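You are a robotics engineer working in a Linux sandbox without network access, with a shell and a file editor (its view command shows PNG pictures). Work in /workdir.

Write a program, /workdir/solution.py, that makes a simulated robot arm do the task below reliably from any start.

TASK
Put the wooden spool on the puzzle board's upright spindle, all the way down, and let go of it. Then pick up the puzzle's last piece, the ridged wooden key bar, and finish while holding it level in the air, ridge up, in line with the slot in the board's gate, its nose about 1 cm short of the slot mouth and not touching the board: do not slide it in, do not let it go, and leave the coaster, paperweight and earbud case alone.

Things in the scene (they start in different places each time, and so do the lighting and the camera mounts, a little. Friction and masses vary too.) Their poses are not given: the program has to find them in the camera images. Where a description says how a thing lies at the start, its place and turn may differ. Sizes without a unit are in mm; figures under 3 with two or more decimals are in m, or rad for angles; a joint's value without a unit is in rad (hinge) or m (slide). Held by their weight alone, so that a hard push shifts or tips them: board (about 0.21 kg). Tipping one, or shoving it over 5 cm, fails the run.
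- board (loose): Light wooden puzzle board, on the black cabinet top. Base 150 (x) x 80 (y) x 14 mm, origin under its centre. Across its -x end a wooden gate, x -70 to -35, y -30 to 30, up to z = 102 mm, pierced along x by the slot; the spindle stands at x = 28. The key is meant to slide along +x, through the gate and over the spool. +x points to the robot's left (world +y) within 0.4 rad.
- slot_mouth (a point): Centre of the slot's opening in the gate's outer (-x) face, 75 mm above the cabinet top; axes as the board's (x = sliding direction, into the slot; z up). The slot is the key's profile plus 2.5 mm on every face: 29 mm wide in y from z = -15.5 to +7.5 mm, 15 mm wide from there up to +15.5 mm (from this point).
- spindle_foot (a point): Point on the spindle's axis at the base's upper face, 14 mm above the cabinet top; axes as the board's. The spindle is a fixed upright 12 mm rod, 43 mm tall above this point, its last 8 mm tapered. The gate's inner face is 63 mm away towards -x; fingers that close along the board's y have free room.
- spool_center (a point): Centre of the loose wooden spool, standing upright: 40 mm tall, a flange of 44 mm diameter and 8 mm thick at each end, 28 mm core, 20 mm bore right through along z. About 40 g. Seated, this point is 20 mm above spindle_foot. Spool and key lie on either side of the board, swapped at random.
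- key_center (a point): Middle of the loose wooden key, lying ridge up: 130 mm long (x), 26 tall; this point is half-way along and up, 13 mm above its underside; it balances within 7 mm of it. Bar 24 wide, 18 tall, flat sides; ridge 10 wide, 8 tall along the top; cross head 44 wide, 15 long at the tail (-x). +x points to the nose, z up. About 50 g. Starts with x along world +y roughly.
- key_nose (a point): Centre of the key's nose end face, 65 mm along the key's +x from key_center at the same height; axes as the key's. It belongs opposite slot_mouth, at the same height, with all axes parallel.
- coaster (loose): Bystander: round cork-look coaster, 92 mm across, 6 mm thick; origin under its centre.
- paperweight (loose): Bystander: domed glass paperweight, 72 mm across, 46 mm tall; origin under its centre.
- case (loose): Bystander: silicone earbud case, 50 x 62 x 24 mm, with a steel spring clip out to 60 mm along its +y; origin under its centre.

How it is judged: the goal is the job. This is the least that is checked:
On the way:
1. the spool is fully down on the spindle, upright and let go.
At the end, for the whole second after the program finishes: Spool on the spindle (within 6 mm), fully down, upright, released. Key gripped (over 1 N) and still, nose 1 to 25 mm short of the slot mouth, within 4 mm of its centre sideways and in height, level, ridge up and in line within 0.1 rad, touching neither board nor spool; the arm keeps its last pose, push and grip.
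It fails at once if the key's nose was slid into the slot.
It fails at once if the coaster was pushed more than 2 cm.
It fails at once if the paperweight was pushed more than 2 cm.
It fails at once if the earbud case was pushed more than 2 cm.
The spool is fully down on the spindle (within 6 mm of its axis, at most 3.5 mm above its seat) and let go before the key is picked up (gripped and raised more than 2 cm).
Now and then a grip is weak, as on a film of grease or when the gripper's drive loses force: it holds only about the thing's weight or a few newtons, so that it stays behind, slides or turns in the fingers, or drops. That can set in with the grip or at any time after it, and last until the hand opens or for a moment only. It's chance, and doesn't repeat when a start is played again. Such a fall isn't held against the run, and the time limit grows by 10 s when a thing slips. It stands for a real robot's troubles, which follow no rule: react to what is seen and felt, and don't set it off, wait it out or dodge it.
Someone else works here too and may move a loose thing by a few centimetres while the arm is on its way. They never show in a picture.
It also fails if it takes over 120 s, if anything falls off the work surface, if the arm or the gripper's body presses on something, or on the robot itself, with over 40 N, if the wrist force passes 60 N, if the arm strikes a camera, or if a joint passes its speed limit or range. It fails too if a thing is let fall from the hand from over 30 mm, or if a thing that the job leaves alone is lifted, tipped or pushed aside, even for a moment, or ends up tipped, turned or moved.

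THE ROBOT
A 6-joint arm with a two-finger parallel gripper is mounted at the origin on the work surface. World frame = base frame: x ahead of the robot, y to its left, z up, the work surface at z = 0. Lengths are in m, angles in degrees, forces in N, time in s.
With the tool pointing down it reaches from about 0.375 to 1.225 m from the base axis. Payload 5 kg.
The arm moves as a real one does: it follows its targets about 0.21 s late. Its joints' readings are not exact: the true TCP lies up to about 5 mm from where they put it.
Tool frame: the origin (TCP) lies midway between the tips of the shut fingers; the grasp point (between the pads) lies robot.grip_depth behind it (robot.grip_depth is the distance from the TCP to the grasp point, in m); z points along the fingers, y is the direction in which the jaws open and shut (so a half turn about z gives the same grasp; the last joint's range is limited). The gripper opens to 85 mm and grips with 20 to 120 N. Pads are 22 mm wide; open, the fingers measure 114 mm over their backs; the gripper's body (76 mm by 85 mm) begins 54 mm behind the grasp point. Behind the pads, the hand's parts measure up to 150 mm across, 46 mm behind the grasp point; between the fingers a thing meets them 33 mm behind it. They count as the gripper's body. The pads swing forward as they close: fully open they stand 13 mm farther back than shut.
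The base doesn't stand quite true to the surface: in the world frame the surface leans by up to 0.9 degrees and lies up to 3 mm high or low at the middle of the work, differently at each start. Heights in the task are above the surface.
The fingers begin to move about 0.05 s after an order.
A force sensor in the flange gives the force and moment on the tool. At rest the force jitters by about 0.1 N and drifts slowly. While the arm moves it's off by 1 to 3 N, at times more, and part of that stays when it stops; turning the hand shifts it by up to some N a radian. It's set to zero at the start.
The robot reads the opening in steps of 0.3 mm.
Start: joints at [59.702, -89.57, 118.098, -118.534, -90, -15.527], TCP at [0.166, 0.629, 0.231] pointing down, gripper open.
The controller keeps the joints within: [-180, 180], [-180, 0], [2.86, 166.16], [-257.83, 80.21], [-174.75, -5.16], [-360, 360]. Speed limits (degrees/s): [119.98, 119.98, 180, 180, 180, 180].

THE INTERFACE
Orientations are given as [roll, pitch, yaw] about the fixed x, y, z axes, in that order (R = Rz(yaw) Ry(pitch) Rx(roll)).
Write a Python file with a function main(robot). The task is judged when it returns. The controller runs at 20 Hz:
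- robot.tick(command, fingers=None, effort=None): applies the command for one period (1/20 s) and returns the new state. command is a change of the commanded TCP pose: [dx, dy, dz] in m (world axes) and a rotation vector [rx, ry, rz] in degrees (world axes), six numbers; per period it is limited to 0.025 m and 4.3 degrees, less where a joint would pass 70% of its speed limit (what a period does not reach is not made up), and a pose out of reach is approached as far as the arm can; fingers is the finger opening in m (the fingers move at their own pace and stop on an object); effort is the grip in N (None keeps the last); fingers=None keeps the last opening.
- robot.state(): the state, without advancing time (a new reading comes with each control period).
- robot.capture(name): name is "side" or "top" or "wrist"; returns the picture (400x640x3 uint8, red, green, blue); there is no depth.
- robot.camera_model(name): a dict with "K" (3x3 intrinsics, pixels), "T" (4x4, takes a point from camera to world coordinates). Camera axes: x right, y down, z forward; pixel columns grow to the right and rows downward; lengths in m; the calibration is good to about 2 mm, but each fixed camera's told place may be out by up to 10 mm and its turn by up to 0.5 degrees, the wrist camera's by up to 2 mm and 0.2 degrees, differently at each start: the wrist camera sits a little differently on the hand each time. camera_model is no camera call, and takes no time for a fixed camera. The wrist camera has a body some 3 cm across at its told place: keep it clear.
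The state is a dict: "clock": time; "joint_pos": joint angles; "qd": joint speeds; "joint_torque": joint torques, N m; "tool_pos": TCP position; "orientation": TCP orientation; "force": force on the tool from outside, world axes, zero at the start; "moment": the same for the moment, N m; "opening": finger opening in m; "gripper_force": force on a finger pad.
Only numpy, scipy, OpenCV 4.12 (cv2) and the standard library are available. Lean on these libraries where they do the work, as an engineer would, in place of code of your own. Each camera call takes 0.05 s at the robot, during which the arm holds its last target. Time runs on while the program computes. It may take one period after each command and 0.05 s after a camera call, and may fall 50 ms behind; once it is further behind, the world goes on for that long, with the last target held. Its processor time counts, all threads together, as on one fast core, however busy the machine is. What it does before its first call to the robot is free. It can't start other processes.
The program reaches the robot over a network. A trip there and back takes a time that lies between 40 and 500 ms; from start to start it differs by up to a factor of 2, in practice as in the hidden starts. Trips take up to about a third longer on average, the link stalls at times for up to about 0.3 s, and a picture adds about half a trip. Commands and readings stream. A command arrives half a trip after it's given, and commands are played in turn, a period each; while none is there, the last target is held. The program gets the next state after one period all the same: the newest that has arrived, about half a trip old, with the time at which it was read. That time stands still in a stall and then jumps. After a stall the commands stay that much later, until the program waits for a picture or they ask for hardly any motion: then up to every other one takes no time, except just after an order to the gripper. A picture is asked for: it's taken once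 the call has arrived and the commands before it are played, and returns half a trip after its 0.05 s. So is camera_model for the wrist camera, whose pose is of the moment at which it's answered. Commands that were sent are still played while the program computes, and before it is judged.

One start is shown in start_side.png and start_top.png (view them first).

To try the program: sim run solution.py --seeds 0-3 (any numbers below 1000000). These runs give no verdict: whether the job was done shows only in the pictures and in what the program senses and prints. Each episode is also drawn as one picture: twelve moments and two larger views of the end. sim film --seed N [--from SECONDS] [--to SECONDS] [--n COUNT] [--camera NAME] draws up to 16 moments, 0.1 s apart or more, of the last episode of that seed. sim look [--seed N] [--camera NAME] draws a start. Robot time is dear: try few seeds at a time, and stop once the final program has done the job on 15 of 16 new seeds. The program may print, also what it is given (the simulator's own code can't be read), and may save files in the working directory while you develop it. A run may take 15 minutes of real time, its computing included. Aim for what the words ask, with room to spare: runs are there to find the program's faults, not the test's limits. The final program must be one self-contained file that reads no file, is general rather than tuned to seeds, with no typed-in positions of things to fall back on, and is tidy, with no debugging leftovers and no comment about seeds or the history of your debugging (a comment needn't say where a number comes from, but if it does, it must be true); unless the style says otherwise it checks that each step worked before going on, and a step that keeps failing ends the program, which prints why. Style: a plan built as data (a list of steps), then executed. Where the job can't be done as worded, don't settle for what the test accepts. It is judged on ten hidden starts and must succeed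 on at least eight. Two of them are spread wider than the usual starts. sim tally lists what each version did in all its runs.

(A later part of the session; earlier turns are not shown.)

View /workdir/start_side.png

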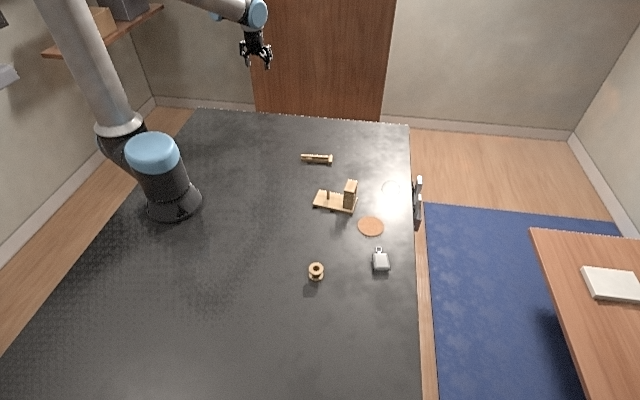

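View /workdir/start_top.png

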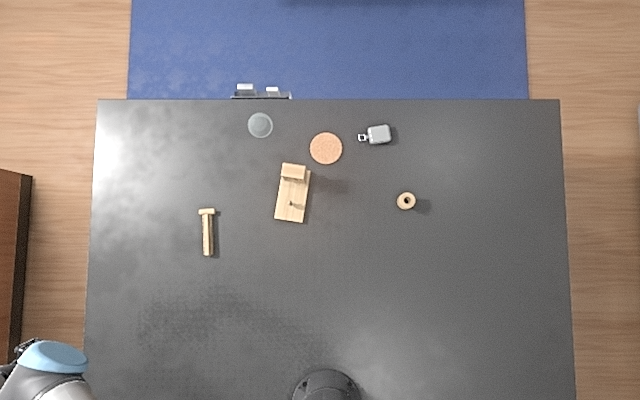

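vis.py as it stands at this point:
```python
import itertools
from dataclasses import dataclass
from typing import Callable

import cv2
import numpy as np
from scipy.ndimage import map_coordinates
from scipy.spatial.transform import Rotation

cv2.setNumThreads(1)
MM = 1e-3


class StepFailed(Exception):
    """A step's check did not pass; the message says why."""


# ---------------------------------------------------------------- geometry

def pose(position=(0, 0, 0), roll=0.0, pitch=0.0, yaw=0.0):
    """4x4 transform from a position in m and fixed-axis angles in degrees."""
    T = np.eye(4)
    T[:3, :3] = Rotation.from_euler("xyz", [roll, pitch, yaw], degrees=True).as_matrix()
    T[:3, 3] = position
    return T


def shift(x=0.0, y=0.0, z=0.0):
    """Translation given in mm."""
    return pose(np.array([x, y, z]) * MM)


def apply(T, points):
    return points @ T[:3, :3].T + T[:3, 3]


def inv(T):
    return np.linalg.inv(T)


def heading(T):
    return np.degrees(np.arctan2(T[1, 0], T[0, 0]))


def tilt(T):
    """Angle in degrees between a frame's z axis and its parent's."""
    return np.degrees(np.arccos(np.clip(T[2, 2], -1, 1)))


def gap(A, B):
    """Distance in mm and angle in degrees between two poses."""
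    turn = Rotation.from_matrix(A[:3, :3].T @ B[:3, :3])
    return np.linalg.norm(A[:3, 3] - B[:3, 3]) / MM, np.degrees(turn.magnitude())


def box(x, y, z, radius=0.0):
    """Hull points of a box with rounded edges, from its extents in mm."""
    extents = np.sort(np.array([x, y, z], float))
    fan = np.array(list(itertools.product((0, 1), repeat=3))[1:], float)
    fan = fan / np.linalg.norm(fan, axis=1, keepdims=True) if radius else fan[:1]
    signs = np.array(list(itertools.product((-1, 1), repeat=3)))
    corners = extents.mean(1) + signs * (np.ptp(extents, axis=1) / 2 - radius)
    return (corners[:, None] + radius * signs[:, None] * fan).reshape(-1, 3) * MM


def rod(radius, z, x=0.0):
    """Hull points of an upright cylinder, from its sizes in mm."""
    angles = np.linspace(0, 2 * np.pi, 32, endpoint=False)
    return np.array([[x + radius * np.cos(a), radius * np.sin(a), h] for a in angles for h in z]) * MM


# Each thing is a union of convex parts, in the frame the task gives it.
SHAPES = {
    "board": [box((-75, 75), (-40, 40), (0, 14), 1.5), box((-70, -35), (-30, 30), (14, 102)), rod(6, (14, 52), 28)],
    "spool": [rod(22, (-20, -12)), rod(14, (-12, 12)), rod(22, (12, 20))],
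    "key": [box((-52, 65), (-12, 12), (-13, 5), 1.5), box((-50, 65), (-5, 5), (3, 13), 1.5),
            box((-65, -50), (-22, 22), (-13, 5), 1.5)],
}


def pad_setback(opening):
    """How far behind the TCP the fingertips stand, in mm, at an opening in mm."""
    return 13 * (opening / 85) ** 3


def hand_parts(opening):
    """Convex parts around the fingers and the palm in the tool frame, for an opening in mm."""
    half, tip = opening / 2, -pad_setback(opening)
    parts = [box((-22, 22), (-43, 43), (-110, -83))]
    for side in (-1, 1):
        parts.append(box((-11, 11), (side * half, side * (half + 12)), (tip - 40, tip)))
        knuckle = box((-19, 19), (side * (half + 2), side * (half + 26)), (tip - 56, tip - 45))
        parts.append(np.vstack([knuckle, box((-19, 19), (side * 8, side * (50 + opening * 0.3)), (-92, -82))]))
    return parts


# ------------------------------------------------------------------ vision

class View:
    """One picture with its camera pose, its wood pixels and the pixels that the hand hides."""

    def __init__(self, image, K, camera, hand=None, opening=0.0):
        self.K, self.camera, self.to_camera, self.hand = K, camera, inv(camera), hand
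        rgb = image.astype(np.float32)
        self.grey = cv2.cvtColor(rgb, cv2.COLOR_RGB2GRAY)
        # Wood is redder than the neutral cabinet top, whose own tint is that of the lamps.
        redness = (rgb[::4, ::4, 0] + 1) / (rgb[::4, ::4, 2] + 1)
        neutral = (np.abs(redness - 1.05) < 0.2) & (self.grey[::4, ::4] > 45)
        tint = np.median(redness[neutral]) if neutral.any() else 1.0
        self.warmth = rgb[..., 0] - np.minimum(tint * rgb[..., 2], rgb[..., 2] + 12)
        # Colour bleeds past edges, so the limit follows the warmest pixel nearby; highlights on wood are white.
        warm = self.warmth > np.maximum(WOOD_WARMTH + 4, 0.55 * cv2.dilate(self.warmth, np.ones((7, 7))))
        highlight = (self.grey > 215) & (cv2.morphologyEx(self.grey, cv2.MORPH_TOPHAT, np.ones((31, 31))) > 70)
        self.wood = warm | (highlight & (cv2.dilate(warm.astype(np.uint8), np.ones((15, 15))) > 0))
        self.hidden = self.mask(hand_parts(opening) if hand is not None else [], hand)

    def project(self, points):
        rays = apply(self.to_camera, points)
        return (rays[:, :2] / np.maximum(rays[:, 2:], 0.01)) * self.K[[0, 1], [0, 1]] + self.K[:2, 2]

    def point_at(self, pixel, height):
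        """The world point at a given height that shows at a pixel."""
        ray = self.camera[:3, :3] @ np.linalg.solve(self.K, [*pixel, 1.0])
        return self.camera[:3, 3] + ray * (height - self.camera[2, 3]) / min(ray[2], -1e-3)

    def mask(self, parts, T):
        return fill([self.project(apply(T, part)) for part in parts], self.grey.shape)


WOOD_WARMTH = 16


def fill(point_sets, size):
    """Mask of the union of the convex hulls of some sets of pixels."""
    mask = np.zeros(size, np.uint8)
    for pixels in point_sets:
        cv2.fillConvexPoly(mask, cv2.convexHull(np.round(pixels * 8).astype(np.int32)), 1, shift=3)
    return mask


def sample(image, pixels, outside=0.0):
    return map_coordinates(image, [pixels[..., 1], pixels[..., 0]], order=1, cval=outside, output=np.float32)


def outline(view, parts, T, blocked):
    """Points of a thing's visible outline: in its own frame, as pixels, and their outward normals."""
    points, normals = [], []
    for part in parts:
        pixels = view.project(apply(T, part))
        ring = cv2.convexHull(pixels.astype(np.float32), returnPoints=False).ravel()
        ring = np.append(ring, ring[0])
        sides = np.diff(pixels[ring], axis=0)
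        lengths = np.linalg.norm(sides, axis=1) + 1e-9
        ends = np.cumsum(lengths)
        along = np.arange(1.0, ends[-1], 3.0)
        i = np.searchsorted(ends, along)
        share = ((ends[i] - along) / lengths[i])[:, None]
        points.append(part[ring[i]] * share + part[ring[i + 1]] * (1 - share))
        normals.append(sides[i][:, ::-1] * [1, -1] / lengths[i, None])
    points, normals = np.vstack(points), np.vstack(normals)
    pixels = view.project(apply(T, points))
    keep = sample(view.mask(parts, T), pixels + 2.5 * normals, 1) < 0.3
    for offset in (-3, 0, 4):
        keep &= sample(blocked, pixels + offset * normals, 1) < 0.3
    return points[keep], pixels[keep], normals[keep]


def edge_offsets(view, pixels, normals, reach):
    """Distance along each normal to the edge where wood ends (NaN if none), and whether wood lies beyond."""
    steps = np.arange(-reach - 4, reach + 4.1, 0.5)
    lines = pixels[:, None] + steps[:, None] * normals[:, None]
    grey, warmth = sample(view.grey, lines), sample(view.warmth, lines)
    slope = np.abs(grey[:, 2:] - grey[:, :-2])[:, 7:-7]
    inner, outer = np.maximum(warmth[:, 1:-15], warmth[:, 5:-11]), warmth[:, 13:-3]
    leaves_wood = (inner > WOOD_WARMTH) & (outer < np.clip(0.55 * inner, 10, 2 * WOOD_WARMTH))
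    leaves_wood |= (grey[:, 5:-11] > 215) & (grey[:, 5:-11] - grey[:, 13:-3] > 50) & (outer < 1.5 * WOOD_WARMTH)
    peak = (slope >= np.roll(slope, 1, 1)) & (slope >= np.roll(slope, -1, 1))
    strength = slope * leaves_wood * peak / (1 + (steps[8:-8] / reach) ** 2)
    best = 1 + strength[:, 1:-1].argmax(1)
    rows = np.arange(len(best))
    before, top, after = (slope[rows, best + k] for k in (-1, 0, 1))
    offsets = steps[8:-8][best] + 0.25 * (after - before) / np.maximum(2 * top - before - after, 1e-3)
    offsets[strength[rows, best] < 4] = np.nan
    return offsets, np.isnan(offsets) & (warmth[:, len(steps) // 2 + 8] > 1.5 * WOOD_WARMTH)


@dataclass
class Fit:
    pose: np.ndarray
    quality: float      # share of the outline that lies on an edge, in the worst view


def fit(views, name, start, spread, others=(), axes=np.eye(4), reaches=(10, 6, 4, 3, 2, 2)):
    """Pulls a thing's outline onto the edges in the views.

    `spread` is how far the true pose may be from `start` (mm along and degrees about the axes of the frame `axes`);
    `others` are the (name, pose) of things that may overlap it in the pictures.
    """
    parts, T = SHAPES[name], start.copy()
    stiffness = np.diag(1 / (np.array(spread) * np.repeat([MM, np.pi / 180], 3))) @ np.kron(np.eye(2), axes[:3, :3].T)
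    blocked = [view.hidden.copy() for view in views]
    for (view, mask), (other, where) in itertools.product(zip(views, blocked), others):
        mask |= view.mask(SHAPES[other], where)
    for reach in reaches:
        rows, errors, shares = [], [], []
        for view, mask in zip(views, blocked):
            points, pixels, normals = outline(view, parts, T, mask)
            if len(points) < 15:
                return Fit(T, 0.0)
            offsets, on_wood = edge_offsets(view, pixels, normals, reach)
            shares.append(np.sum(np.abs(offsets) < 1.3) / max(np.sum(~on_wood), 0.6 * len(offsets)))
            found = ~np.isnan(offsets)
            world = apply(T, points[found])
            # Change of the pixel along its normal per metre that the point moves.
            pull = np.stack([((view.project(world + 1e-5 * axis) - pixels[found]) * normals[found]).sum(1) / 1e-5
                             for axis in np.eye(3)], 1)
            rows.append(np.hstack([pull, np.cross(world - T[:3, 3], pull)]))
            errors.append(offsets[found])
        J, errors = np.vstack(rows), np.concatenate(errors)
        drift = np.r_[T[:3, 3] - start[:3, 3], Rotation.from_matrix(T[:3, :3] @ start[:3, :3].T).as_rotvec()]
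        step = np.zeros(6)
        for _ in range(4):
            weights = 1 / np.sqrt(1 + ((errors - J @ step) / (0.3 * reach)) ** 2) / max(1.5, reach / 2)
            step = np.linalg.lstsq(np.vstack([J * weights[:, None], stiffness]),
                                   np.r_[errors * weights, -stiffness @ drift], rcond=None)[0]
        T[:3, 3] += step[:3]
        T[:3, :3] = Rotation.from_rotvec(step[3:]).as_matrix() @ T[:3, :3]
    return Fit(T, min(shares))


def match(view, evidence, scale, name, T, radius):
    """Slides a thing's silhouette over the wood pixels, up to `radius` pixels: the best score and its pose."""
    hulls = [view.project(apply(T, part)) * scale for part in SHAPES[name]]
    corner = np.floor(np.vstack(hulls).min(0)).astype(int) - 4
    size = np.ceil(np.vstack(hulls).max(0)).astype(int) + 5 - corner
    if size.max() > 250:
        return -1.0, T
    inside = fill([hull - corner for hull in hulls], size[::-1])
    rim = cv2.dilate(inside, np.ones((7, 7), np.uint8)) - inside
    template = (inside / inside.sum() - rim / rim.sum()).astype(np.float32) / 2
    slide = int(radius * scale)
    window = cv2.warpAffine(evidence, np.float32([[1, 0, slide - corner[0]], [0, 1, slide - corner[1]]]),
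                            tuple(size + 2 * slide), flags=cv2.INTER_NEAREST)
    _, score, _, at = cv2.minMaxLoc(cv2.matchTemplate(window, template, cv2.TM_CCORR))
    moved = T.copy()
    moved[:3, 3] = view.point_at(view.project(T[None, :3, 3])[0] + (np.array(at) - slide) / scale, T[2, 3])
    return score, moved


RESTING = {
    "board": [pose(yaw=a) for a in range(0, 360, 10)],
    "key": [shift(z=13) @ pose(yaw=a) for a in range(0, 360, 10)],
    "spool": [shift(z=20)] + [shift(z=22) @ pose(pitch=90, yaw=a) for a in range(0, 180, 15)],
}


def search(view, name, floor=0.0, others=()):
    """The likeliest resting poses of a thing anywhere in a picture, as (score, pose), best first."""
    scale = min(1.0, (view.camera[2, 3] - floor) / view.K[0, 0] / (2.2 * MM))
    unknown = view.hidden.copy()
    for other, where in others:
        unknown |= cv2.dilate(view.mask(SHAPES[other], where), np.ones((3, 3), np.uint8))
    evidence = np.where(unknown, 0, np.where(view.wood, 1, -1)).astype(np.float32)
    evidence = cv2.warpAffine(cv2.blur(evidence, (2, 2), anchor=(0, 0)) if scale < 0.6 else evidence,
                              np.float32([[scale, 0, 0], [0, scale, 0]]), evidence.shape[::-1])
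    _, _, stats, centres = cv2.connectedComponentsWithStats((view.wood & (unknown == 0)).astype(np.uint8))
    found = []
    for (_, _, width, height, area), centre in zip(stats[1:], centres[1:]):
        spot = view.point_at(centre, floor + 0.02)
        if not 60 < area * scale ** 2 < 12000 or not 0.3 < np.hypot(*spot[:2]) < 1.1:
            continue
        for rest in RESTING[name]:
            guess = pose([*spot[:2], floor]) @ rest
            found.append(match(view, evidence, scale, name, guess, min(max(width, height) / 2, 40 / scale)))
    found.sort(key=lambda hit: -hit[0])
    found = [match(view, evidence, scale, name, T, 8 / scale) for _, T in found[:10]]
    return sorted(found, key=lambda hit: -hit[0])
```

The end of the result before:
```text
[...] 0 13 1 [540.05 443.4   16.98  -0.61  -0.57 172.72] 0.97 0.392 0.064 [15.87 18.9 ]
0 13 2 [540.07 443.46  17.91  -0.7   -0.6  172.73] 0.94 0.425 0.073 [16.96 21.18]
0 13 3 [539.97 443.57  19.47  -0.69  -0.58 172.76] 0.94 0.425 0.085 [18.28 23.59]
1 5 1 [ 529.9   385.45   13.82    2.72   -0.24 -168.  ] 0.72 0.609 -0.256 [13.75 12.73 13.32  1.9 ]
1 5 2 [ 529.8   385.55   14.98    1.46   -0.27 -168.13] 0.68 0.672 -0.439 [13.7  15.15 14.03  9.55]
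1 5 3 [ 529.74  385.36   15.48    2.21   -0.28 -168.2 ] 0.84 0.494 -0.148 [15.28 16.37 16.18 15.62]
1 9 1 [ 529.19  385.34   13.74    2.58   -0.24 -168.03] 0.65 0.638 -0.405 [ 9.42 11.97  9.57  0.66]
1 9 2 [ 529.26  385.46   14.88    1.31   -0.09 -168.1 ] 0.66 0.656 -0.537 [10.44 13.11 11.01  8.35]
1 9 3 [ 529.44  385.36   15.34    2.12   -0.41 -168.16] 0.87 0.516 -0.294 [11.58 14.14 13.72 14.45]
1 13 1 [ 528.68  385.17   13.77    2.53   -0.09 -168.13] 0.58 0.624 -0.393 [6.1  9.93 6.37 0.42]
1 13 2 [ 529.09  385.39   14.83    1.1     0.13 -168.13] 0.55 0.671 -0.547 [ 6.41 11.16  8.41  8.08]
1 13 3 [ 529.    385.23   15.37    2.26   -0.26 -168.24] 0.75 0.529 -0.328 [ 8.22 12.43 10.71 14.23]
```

```bash
cd /workdir; python3 - <<'E'
s=open('vis.py').read()
s=s.replace("""[box((-52, 65), (-12, 12), (-13, 5), 1.5), box((-50, 65), (-5, 5), (3, 13), 1.5),
            box((-65, -50), (-22, 22), (-13, 5), 1.5)]""","""[box((-55, 65), (-12, 12), (-13, 5), 3), box((-50, 65), (-5, 5), (0, 13), 2),
            box((-65, -50), (-22, 22), (-13, 5), 3)]""")
open('vis.py','w').write(s)
E
cat > ctl.py <<'E'


def find(view, name, floor=0.0, others=(), depth=8.0):
    """A resting thing's pose from anywhere in a picture, or None. `depth` is the doubt about `floor`, in mm."""
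    hits = []
    for score, guess in search(view, name, floor, others)[:4]:
        result = fit([view], name, guess, (20, 20, depth, 0.6, 0.6, 10), others)
        if score > 0.6 and result.quality > 0.6:
            hits.append((score + 0.5 * result.quality, result.pose))
    return max(hits, key=lambda hit: hit[0])[1] if hits else None


# --------------------------------------------------------------------- arm

DOWN = pose(roll=180)
PERIOD = 0.05
FAST, SLOW = 0.36, 0.08     # m/s
TURN_RATE = 75.0            # degrees/s
OPEN = 85                   # mm


class Arm:
    """Smooth moves of the commanded pose, the fingers, and pictures from the wrist."""

    def __init__(self, robot):
        self.robot = robot
        self.state = robot.state()
        self.target = self.measured()
        model = robot.camera_model("wrist")
        self.K, self.mount = model["K"], inv(self.target) @ model["T"]
        self.width = None       # opening in mm at which a thing is held

    def measured(self):
        return pose(self.state["tool_pos"], *self.state["orientation"])

    @property
    def opening(self):
        return self.state["opening"] / MM

    def tick(self, command=(0, 0, 0, 0, 0, 0), **fingers):
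        self.state = self.robot.tick(np.array(command, float), **fingers)
        if self.width and self.opening < self.width - 8:
            self.width = None
            raise StepFailed("the thing slipped out of the fingers")

    def wait(self, seconds):
        for _ in range(round(seconds / PERIOD)):
            self.tick()

    def path(self, start, goal):
        """A straight move as a function of its progress, with its length in m and its turn in degrees."""
        turn = (heading(goal) - heading(start) + 180) % 360 - 180
        if abs(self.state["joint_pos"][5] - turn) > 300 and abs(turn) > 45:
            turn -= np.copysign(360, turn)
        lean = Rotation.from_matrix((inv(pose(yaw=turn) @ start) @ goal)[:3, :3]).as_rotvec()
        travel = goal[:3, 3] - start[:3, 3]

        def at(share):
            T = pose(start[:3, 3] + share * travel, yaw=share * turn)
            T[:3, :3] = T[:3, :3] @ start[:3, :3] @ Rotation.from_rotvec(share * lean).as_matrix()
            return T
        return at, np.linalg.norm(travel), np.hypot(turn, np.degrees(np.linalg.norm(lean)))

    def move(self, goal, speed=FAST, until=None):
        """Commands a straight move. Returns True if `until()` cut it short."""
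        at, length, angle = self.path(self.target, goal)
        cruise = int(np.ceil(max(length / speed, angle / TURN_RATE, PERIOD) / PERIOD))
        profile = np.convolve(np.ones(cruise), np.hanning(4 + min(cruise, 5))[1:-1])
        for share in np.cumsum(profile) / profile.sum():
            T = at(share)
            turn = Rotation.from_matrix(T[:3, :3] @ self.target[:3, :3].T).as_rotvec(degrees=True)
            command, self.target = np.r_[T[:3, 3] - self.target[:3, 3], turn], T
            self.tick(command)
            if until and until():
                return True
        return False

    def rise_to(self, height):
        if self.target[2, 3] < height:
            self.move(shift(z=(height - self.target[2, 3]) / MM) @ self.target, 0.2)

    def settle(self, until=None):
        """Waits until the readings show the arm at its target. Returns True if `until()` cut that short."""
        for _ in range(40):
            self.tick()
            if until and until():
                return True
            if gap(self.measured(), self.target)[0] < 0.4:
                break
        return False

    def look(self):
        """A wrist picture, taken at rest."""
        self.wait(0.5)
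        for _ in range(4):
            image = self.robot.capture("wrist")
            self.tick()
            hand = self.measured()
            if np.abs(self.state["qd"]).max() < 1.0:
                break
        if gap(hand, self.target)[0] > 2:       # the controller cut a command short
            self.target = hand
        return View(image, self.K, hand @ self.mount, hand, self.opening)

    def fingers(self, opening, effort=None):
        """Orders an opening in mm and waits until the fingers have moved and stopped."""
        self.width = None
        self.tick(fingers=opening * MM, effort=effort)
        readings = [(self.state["clock"], self.opening)]
        for _ in range(60):
            self.tick()
            readings.append((self.state["clock"], self.opening))
            earlier = [o for clock, o in readings if clock < self.state["clock"] - 0.15]
            stopped = earlier and abs(earlier[-1] - self.opening) < 0.4 and abs(readings[0][1] - self.opening) > 2
            if stopped or abs(self.opening - opening) < 1.5:
                break

    def push_sensor(self, newtons):
        """A test for an upward force on the tool that is `newtons` more than the present one."""
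        start = self.state["force"][2]
        return lambda: self.state["force"][2] - start > newtons


# --------------------------------------------------------------------- job

SEAT = shift(x=28, z=34)                    # the seated spool in the board's frame
NOSE_GAP = 10                               # mm
TRAVEL_HEIGHT = 0.135                       # of the empty hand, above the gate
WIDTH = {"spool": 44, "key": 24}            # mm between the pads
APPROACH_OPENING = {"spool": 75, "key": 55}
EFFORT = {"spool": 30, "key": 50}
GRASP = {"spool": shift(z=-17.5) @ DOWN,    # the tool in the thing's frame: fingertips 4 mm above its underside
         "key": shift(x=-4, z=-9) @ DOWN}
CAMERA_BODY = box((-20, 20), (-20, 20), (-20, 20))


def key_at(distance):
    """The key in the board's frame, in line with the slot and its nose `distance` mm short of the mouth."""
    return shift(x=-70 - distance - 65, z=75)


def upright(T, yaw=None):
    return pose(T[:3, 3], yaw=heading(T) if yaw is None else yaw)


def overlap(parts, obstacles, margin):
    """Whether any of two lists of convex parts, each taken as an upright prism, come within `margin` mm."""
    pad = np.array(list(itertools.product((-1, 1), repeat=2))) * margin * MM * 0.85
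    for part, obstacle in itertools.product(parts, obstacles):
        if np.all(part.min(0) < obstacle.max(0) + margin * MM) and np.all(part.max(0) > obstacle.min(0) - margin * MM):
            hulls = [cv2.convexHull(np.float32(p / MM)) for p in ((part[:, None, :2] + pad).reshape(-1, 2), obstacle[:, :2])]
            if cv2.intersectConvexConvex(*hulls)[0] > 0:
                return True
    return False


class Job:
    """What is known about the scene, and the steps that the plan is made of."""

    def __init__(self, robot):
        self.robot, self.arm = robot, Arm(robot)
        self.poses = {}         # last known world pose of each thing
        self.view = None        # the wrist picture in which the thing in work was last located
        self.held = None        # name of the thing in the hand
        self.in_hand = None     # its pose in the tool frame
        self.origin = None      # where it was picked up

    # -- helpers

    def others(self, name):
        return [(other, T) for other, T in self.poses.items() if other != name]

    def floor(self, name):
        """Height of the surface on which a thing was last seen at rest."""
        return apply(self.poses[name], np.vstack(SHAPES[name]))[:, 2].min()

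    def collides(self, hand, name, margin, opening=None):
        """Whether the hand at a pose, with what it holds, is too near any known thing but `name`."""
        parts = hand_parts(opening or self.arm.opening) + [apply(self.arm.mount, CAMERA_BODY)]
        if self.held:
            parts += [apply(self.in_hand, part) for part in SHAPES[self.held]]
        obstacles = [apply(T, part) for other, T in self.others(name) for part in SHAPES[other]]
        return overlap([apply(hand, part) for part in parts], obstacles, margin)

    def carry(self, goal):
        """Takes the held thing to a hand pose by the first of a few routes that clears the other things."""
        start, board = self.arm.target, self.poses["board"]
        corner = inv(board) @ goal
        corner[1, 3] = (inv(board) @ start)[1, 3]
        over = [shift(z=max(0, board[2, 3] + TRAVEL_HEIGHT - T[2, 3]) / MM) @ T for T in (start, goal)]
        for route in ([goal], [board @ corner, goal], over + [goal]):
            legs = [self.arm.path(a, b)[0] for a, b in zip([start] + route, route)]
            if not any(self.collides(leg(share), self.held, 12) for leg in legs for share in np.linspace(0.05, 0.95, 16)):
                break
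        for waypoint in route:
            self.arm.move(waypoint)

    def grasp_pose(self, name):
        T = self.poses[name]
        if name == "key":
            return upright(T) @ GRASP[name]
        # The spool is round: turn the hand away from the board's heading only if it needs the room.
        grasps = [upright(T, heading(self.poses["board"]) + turn) @ GRASP[name]
                  for turn in sorted(range(-90, 91, 15), key=abs)]
        for margin, grasp in itertools.product((12, 6, 2), grasps):
            if not self.collides(grasp, name, margin, APPROACH_OPENING[name]):
                return grasp
        raise StepFailed("there is no room for the fingers around the spool")

    def see_held(self, view):
        """Measures the held thing's pose in the hand; returns how far it has moved there (mm, degrees)."""
        if self.arm.state["gripper_force"] < 0.4 * EFFORT[self.held]:
            raise StepFailed(f"the grip on the {self.held} has lost its force")
        others = self.others(self.held)
        best = Fit(None, -1.0)
        for sag, pitch in [(0, 0)] + list(itertools.product((0, 8), (-36, -24, -12, 0, 12, 24, 36))):
            guess = view.hand @ shift(z=sag - 8) @ pose(pitch=pitch) @ shift(z=8) @ self.in_hand
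            result = fit([view], self.held, guess, (5, 2, 3, 1, 6, 1), others, view.hand)
            best = max(best, result, key=lambda r: r.quality)
            if best.quality > 0.75:
                break
        if best.quality < 0.55:
            raise StepFailed(f"the {self.held} is not to be seen where it should be in the hand")
        before, self.in_hand = self.in_hand, inv(view.hand) @ best.pose
        self.poses[self.held] = best.pose
        return gap(before, self.in_hand)

    def see_board(self, view):
        """Updates the board's pose from a near picture; returns False if it is no longer where it was."""
        result = fit([view], "board", self.poses["board"], (5, 5, 2, 0.3, 0.3, 3), self.others("board"))
        if result.quality > 0.7:
            self.poses["board"] = result.pose
        return result.quality > 0.7

    def carry_to_board(self, place):
        """Brings the held thing to `place()`, a hand pose that goes with the board, and sees both from there."""
        for _ in range(3):
            self.carry(place())
            view = self.arm.look()
            moved = self.see_held(view)
            if self.see_board(view):
                return moved
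            self.locate("board")
        raise StepFailed("the board is not to be seen where it should be")

    # -- steps

    def survey(self):
        model = self.robot.camera_model("top")
        view = View(self.robot.capture("top"), model["K"], model["T"])
        self.poses = {}
        for name in ("board", "key", "spool"):
            T = find(view, name, others=self.others(name), depth=1)
            if T is None:
                raise StepFailed(f"the top camera does not show the {name}")
            self.poses[name] = T

    def locate(self, name):
        """Finds a thing with the wrist camera, from above where it was last seen."""
        arm, floor = self.arm, self.floor(name)
        spot = self.poses[name]
        yaw = heading(self.poses["board"] if name == "spool" else spot)
        arm.rise_to(TRAVEL_HEIGHT)
        for height, aside in ((0.17 if name == "board" else 0.14, 0), (0.26, 60)):
            arm.move(pose([*spot[:2, 3], height], yaw=yaw) @ shift(x=-40, y=21 + aside) @ DOWN)
            self.view = arm.look()
            if self.held:
                self.poses[self.held] = self.view.hand @ self.in_hand
            T = find(self.view, name, floor, self.others(name) if self.held or name != "board" else ())
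            if T is not None:
                self.poses[name] = T
                return
        raise StepFailed(f"the wrist camera does not show the {name}")

    def approach(self, name):
        """Hovers just above a thing until a picture from there confirms its pose."""
        arm = self.arm
        arm.tick(fingers=APPROACH_OPENING[name] * MM)
        for _ in range(4):
            hover = shift(z=50) @ self.grasp_pose(name)
            if gap(arm.target, hover)[1] > 30 or self.collides(arm.path(arm.target, hover)[0](0.6), name, 15):
                arm.rise_to(TRAVEL_HEIGHT)
                arm.move(shift(z=(TRAVEL_HEIGHT - hover[2, 3]) / MM) @ hover)
            arm.move(hover)
            earlier, self.view = self.view, arm.look()
            result = fit([earlier, self.view], name, self.poses[name], (10, 10, 8, 0.6, 0.6, 5), self.others(name))
            if result.quality > 0.65:
                self.poses[name] = result.pose
                return
            T = find(self.view, name, self.floor(name), self.others(name), depth=2)
            if T is None:
                break
            self.poses[name] = T
        raise StepFailed(f"the {name} is not where it was seen")

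    def grip(self, name):
        arm, grasp = self.arm, self.grasp_pose(name)
        pushed = arm.push_sensor(8)
        arm.move(shift(z=42) @ grasp, SLOW)
        if arm.move(grasp, SLOW, pushed) or arm.settle(pushed):
            arm.move(shift(z=50) @ grasp)
            raise StepFailed(f"the fingers met something on the way down to the {name}")
        arm.fingers(0, EFFORT[name])
        if abs(arm.opening - WIDTH[name]) > 4:
            raise StepFailed(f"the fingers shut to {arm.opening:.0f} mm instead of on the {name}")
        self.held, self.origin, arm.width = name, self.poses[name], arm.opening
        self.in_hand = inv(GRASP[name])

    def lift(self, name):
        self.arm.move(shift(z=70) @ self.arm.target, 0.15)
        distance, angle = self.see_held(self.arm.look())
        if distance > 7 or angle > 6:
            raise StepFailed(f"the {name} slipped in the fingers by {distance:.0f} mm and {angle:.0f} degrees")

    def over_spindle(self, aside=0.0, above=56.0):
        """The hand pose that holds the spool `above` mm over its seat and `aside` mm along the board's y."""
        board = self.poses["board"]
        return upright(board @ shift(y=aside, z=above) @ SEAT) @ DOWN @ pose(-self.in_hand[:3, 3])

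    def bring_spool(self):
        """Stops beside the board, where the spool shows against the cabinet top and the board is in view."""
        side = np.sign((inv(self.poses["board"]) @ self.arm.target)[1, 3])
        self.carry_to_board(lambda: self.over_spindle(aside=80 * side))
        if tilt(DOWN @ self.in_hand) > 7 or self.in_hand[2, 3] > -2:
            raise StepFailed("the spool slipped in the fingers")

    def seat_spool(self):
        arm = self.arm
        arm.move(self.over_spindle(), 0.2)
        view = arm.look()
        self.poses["spool"] = view.hand @ self.in_hand
        if not self.see_board(view):
            raise StepFailed("the board has moved")
        pushed = arm.push_sensor(4)
        arm.move(self.over_spindle(above=48), SLOW)
        if arm.move(self.over_spindle(above=36), 0.02, pushed) or arm.settle(pushed):
            arm.move(self.over_spindle(), SLOW)
            raise StepFailed("the spool met the spindle's tip")
        if not (arm.move(self.over_spindle(above=3), 0.04, pushed) or arm.settle(pushed)):
            if not arm.move(self.over_spindle(above=-2), 0.004, pushed):
                arm.settle(pushed)

    def release_spool(self):
        self.held = None
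        self.arm.fingers(62)
        self.poses["spool"] = self.poses["board"] @ SEAT
        self.arm.rise_to(self.poses["board"][2, 3] + 0.125)

    def check_seated(self):
        """Looks from the side, where the spool's upper flange shows beyond the board's edge."""
        board = self.poses["board"]
        side = np.sign((inv(board) @ self.poses["key"])[1, 3])
        self.arm.tick(fingers=OPEN * MM)
        self.arm.move(upright(board @ shift(x=-30, y=21 + 190 * side, z=125)) @ DOWN)
        view = self.arm.look()
        self.see_board(view)
        seated = self.poses["board"] @ SEAT
        result = fit([view], "spool", seated, (2, 2, 4, 0.3, 0.3, 1), [("board", self.poses["board"])])
        if result.quality < 0.55 or gap(result.pose, seated)[0] > 6:
            raise StepFailed("the spool is not to be seen on its seat")
        self.poses["spool"] = result.pose

    def before_slot(self, distance, above=0.0):
        return shift(z=above) @ self.poses["board"] @ key_at(distance) @ inv(self.in_hand)

    def bring_key(self):
        distance, angle = self.carry_to_board(lambda: self.before_slot(45, above=8))
        if distance > 3 or angle > 3:
            raise StepFailed(f"the key slipped in the fingers by {distance:.0f} mm and {angle:.0f} degrees")

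    def align_key(self):
        """Corrects the key's pose until two pictures in a row show it in place and still in the hand."""
        good = 0
        for _ in range(6):
            if not good:
                self.arm.move(self.before_slot(NOSE_GAP), SLOW)
            view = self.arm.look()
            distance, angle = self.see_held(view)
            if distance > 2.5 or angle > 2.5:
                raise StepFailed(f"the key slipped in the fingers by {distance:.0f} mm and {angle:.0f} degrees")
            if not self.see_board(view):
                raise StepFailed("the board has moved")
            distance, angle = gap(self.poses["key"], self.poses["board"] @ key_at(NOSE_GAP))
            good = good + 1 if distance < 1.0 + 0.5 * good and angle < 1.5 else 0
            if good == 2:
                return
        raise StepFailed("the key does not come to rest in line with the slot")

    def recover(self):
        """After a failed step: sets down what the hand still holds, and lifts the open hand clear."""
        arm, name = self.arm, self.held
        if name and arm.width:
            try:
                self.set_down()
            except StepFailed as trouble:
                print(f"setting the {name} down: {trouble}")
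        if name and not arm.width:
            self.poses[name] = self.origin.copy()
            self.poses[name][:2, 3] = arm.measured()[:2, 3]
        self.held = None
        arm.fingers(APPROACH_OPENING[name] if name else max(arm.opening, 55))
        arm.rise_to(TRAVEL_HEIGHT)

    def set_down(self):
        arm = self.arm
        goal = self.origin @ inv(self.in_hand)
        if self.held == "spool":
            goal = upright(self.origin, heading(arm.target)) @ inv(self.in_hand)
        tips = apply(goal, np.vstack(hand_parts(arm.opening)))[:, 2].min()
        floor = apply(self.origin, np.vstack(SHAPES[self.held]))[:, 2].min()
        goal = shift(z=max(1.5, 3 - (tips - floor) / MM)) @ goal
        if np.linalg.norm((goal - arm.target)[:2, 3]) > 0.02:
            arm.rise_to(goal[2, 3] + 0.07)
            self.carry(shift(z=70) @ goal)
        arm.move(shift(z=25) @ goal, 0.15)
        arm.settle()
        pushed = arm.push_sensor(4)
        if not arm.move(goal, 0.02, pushed):
            arm.settle(pushed)
        self.poses[self.held] = self.origin


# -------------------------------------------------------------------- plan

@dataclass
class Step:
    name: str
    action: Callable
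    args: tuple
    retry_from: str     # the step to go back to if this one fails


PLAN = [
    Step("survey", Job.survey, (), "survey"),
    Step("locate board", Job.locate, ("board",), "survey"),
    Step("locate spool", Job.locate, ("spool",), "locate spool"),
    Step("approach spool", Job.approach, ("spool",), "locate spool"),
    Step("grip spool", Job.grip, ("spool",), "locate spool"),
    Step("lift spool", Job.lift, ("spool",), "locate spool"),
    Step("bring spool", Job.bring_spool, (), "locate spool"),
    Step("seat spool", Job.seat_spool, (), "locate spool"),
    Step("release spool", Job.release_spool, (), "locate spool"),
    Step("check spool", Job.check_seated, (), "check spool"),
    Step("locate key", Job.locate, ("key",), "locate key"),
    Step("approach key", Job.approach, ("key",), "locate key"),
    Step("grip key", Job.grip, ("key",), "locate key"),
    Step("lift key", Job.lift, ("key",), "locate key"),
    Step("bring key", Job.bring_key, (), "locate key"),
    Step("align key", Job.align_key, (), "locate key"),
]
MAX_FAILURES = 3    # of any one step


def main(robot):
    job = Job(robot)
    names = [step.name for step in PLAN]
    failures = dict.fromkeys(names, 0)
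    index = 0
    while index < len(PLAN):
        step = PLAN[index]
        try:
            step.action(job, *step.args)
            index += 1
        except StepFailed as trouble:
            print(f"{job.arm.state['clock']:.1f} s, {step.name}: {trouble}")
            failures[step.name] += 1
            job.recover()
            if failures[step.name] == MAX_FAILURES:
                print(f"Giving up: '{step.name}' failed {MAX_FAILURES} times.")
                return
            index = names.index(step.retry_from)
    print(f"Done after {job.arm.state['clock']:.1f} s: spool seated, key held before the slot.")
E
cat > dbg.py <<'E'

# ---- dev harness
import os, pickle, warnings
warnings.simplefilter('ignore')
np.set_printoptions(precision=1,suppress=True,linewidth=200)
_D={'n':0}
def _show(T): return np.r_[T[:3,3]*1e3,Rotation.from_matrix(T[:3,:3]).as_euler('xyz',degrees=True)]
_vi=View.__init__
def _vinit(self,image,K,camera,hand=None,opening=0.0):
    _vi(self,image,K,camera,hand,opening)
    if 'dir' not in _D:
        _D['dir']='runs/%03d'%(1000*abs(camera[0,3]*1e3%1)); os.makedirs(_D['dir'],exist_ok=True); print('DIR',_D['dir'])
        for f in os.listdir(_D['dir']): os.remove(_D['dir']+'/'+f)
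    _D['n']+=1; self.id=_D['n']
    pickle.dump((image,K,camera,hand,opening,_D['step'],dict(_D['job'].poses),_D['job'].in_hand,_D['job'].held),open(_D['dir']+'/%02d.pkl'%self.id,'wb'))
View.__init__=_vinit
_fit=fit
def fit(views,name,start,*a,**k):
    r=_fit(views,name,start,*a,**k); _D['q'].append(f"{name[0]}{views[-1].id}:{r.quality:.2f}")
    with open(_D['dir']+'/fits','ab') as f: pickle.dump((views[-1].id,name,r.pose,r.quality),f)
    return r
def _wrap(step):
    act=step.action
    def f(job,*a):
        _D.update(step=step.name,job=job,q=[])
        try: return act(job,*a)
        finally:
            s=job.arm.state; n=step.name.split()[-1]; x=''
            if n in job.poses: x=f"{_show(job.poses[n])}"
            if job.held: x=f"hand {_show(DOWN@job.in_hand)} o={job.arm.opening:.1f} g={s['gripper_force']:.0f}"
            if n in('spool','key') and step.name[:5] in('seat ','align','check','bring'): x+=f" rel {_show(inv(job.poses['board'])@(job.arm.measured()@job.in_hand if job.held else job.poses[n]))} B{_show(job.poses['board'])}"
            if step.name[:4]=='seat': x+=f" F{s['force']}"
            print(f"{s['clock']:5.1f} {step.name}: {x} {' '.join(_D['q'][:10])}")
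    step.action=f
for _s in PLAN: _wrap(_s)
E
cat > mk.sh <<'E'
cat vis.py ctl.py > solution.py; cat solution.py dbg.py $1 > dev.py
E
cat > mont.py <<'E'
import sys,glob,pickle
from solution import *
d='runs/'+sys.argv[1]; ids=[int(a) for a in sys.argv[2:]]
fits=[]
f=open(d+'/fits','rb')
while True:
    try: fits.append(pickle.load(f))
    except EOFError: break
out=[]
for p in sorted(glob.glob(d+'/*.pkl')):
    i=int(p[-6:-4])
    if ids and i not in ids: continue
    im,K,c,h,o,st,*_=pickle.load(open(p,'rb')); v=View(im,K,c,h,o); im=im.copy()
    im[cv2.morphologyEx(v.hidden,cv2.MORPH_GRADIENT,np.ones((2,2)))>0]=(0,0,255)
    for name in SHAPES:
        F=[x for x in fits if x[0]==i and x[1]==name]
        if not F: continue
        T=max(F,key=lambda x:x[3])[2]
        _,px,n=outline(v,SHAPES[name],T,v.hidden)
        if len(px):
          for q,e in zip(px,edge_offsets(v,px,n,2)[0]): cv2.circle(im,tuple(np.round(q).astype(int)),1,(0,255,0) if abs(e)<1.3 else (255,0,0),-1)
    cv2.putText(im,f'{i} {st}',(5,20),0,.7,(255,255,0),2); out.append(im)
while len(out)%3: out.append(out[0]*0)
cv2.imwrite('d/m.png',np.vstack([np.hstack(out[i:i+3]) for i in range(0,len(out),3)])[...,::-1])
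E
sh mk.sh; sim run dev.py --seeds 0-1
```

```text
seed 0: ran (58.84 s, 0.43 s of it while the program computed)
  peaks (forces smoothed over 0.04 s; joint_speed as a share of its limit): {'wrist_N': 6.04, 'joint_speed': 0.46}
  printed:
    DIR runs/929
      0.0 survey:  b1:0.98 b1:0.89 b1:1.00 b1:0.91 k1:0.98 k1:0.90 k1:0.90 k1:0.96 s1:0.85 s1:0.83
      4.7 locate board: [534.2  41.7   6.3  -0.2  -0.  158.1] b2:0.99 b2:0.92 b2:0.99 b2:0.99
      7.2 locate spool: [ 571.5 -244.    19.8    0.    -0.1    1.1] s3:0.97 s3:0.48 s3:0.47 s3:0.47
      9.1 approach spool: [ 572.1 -243.6   20.2    0.1   -0.4   -1.5] s4:0.91
     11.9 grip spool: hand [ 0.  -0.  17.5  0.   0.   0. ] o=43.3 g=30 
     14.1 lift spool: hand [-1.  -0.3 17.4 -0.1  2.   0. ] o=43.3 g=31 s5:0.92
     16.3 bring spool: hand [-0.8 -0.3 17.6 -0.1  3.   0.1] o=43.3 g=31 rel [27.7 81.  91.2  0.1  3.  -0. ] B[533.9  42.9   5.3  -0.2  -0.  158.2] s6:0.98 b6:0.95
    16.3 s, bring spool: the spool slipped in the fingers
     24.1 locate spool: [ 570.8 -243.8   20.4    0.1   -0.1    1.3] s7:0.97 s7:0.52 s7:0.53 s7:0.46
     26.2 approach spool: [ 571.3 -243.6   19.8    0.2   -0.4    1.2] s8:0.89
     29.5 grip spool: hand [ 0.  -0.  17.5  0.   0.   0. ] o=43.3 g=30 
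     31.5 lift spool: hand [-0.8 -0.2 17.6 -0.   1.7  0. ] o=43.3 g=31 s9:0.97
     33.7 bring spool: hand [-0.5 -0.3 17.9 -0.   2.7  0.1] o=43.3 g=31 rel [27.9 81.  92.1  0.2  2.7  0.2] B[534.1  44.    3.6  -0.2  -0.  158.1] s10:0.97 b10:0.96
    33.7 s, bring spool: the spool slipped in the fingers
     41.7 locate spool: [ 570.  -243.8   19.7    0.    -0.2    0.3] s11:0.96 s11:0.46 s11:0.59 s11:0.46
     43.5 approach spool: [ 570.3 -243.5   20.3    0.1   -0.5   -1.2] s12:0.92
     46.4 grip spool: hand [ 0.  -0.  17.5  0.   0.   0. ] o=43.3 g=30 
     48.3 lift spool: hand [-0.9 -0.3 17.4 -0.1  2.2  0. ] o=43.3 g=31 s13:0.93
     50.6 bring spool: hand [-0.6 -0.3 17.6 -0.1  2.9  0.1] o=43.3 g=31 rel [28.7 80.6 91.8  0.2  2.8  0.1] B[534.8  44.4   1.9  -0.2   0.  158.1] s14:0.95 b14:0.94
    50.6 s, bring spool: the spool slipped in the fingers
    Giving up: 'bring spool' failed 3 times.
seed 1: ran (59.4 s, 0.51 s of it while the program computed)
  peaks (forces smoothed over 0.04 s; joint_speed as a share of its limit): {'wrist_N': 6.49, 'joint_speed': 0.59}
  printed:
    DIR runs/408
      0.0 survey:  b1:1.00 b1:0.98 b1:1.00 b1:1.00 k1:0.87 k1:0.86 k1:0.88 k1:0.82 s1:0.85 s1:0.78
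      4.2 locate board: [ 584.2  193.5    3.2   -0.    -0.1 -159.1] b2:1.00 b2:0.74 b2:1.00 b2:1.00
      7.2 locate spool: [ 427.7 -312.1   20.    -0.1   -0.1   -0.7] s3:0.91 s3:0.51 s3:0.46 s3:0.42
      9.0 approach spool: [ 428.  -311.6   20.9   -0.1   -0.4   -2.5] s4:0.88
     11.6 grip spool: hand [ 0.  -0.  17.5  0.   0.   0. ] o=43.0 g=30 
     13.5 lift spool: hand [-0.5  1.8 18.2  0.1  1.8  0. ] o=43.0 g=30 s5:0.88
     16.2 bring spool: hand [-0.9  2.5 17.3 -0.   0.8  0. ] o=43.0 g=30 rel [26.8 82.1 91.1 -0.   0.9  0.2] B[ 583.1  194.5    1.2   -0.    -0.1 -159.3] s6:0.82 b6:0.88
    16.2 s, bring spool: the spool slipped in the fingers
     24.3 locate spool: [ 426.9 -311.4   21.    -0.1    0.     1.5] s7:0.91 s7:0.41 s7:0.43 s7:0.38
     26.1 approach spool: [ 427.1 -311.3   21.    -0.1   -0.1    1.7] s8:0.89
     28.9 grip spool: hand [ 0.  -0.  17.5  0.   0.   0. ] o=43.0 g=30 
     30.7 lift spool: hand [ 0.1  1.4 16.8 -0.   2.9 -0. ] o=42.3 g=31 s9:0.95
     33.5 bring spool: hand [ 0.4  2.4 16.5 -0.   2.6  0. ] o=42.3 g=31 rel [28.7 81.2 90.  -0.   2.7 -0.1] B[ 583.3  194.7    0.8    0.    -0.1 -159.2] s10:0.76 b10:0.89
    33.5 s, bring spool: the spool slipped in the fingers
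     41.7 locate spool: [ 426.9 -311.1   21.    -0.    -0.1   -1.1] s11:0.89 s11:0.34 s11:0.49 s11:0.39
     43.5 approach spool: [ 427.2 -311.1   20.8   -0.1   -0.3   -1.8] s12:0.84
     46.3 grip spool: hand [ 0.  -0.  17.5  0.   0.   0. ] o=42.3 g=30 
     48.1 lift spool: hand [-0.3  2.  18.2  0.   1.5 -0. ] o=42.3 g=30 s13:0.95
     50.9 bring spool: hand [-0.6  2.5 17.9 -0.1 -0.  -0. ] o=42.3 g=30 rel [27.7 80.6 89.8 -0.1  0.1  0. ] B[ 583.3  194.7    0.7    0.    -0.1 -159.3] s14:0.84 b14:0.93
    50.9 s, bring spool: the spool slipped in the fingers
    Giving up: 'bring spool' failed 3 times.
seed 0 drawn, picture: /workdir/pics/film_5_0.png
seed 1 drawn, picture: /workdir/pics/film_5_1.png
2 run
```

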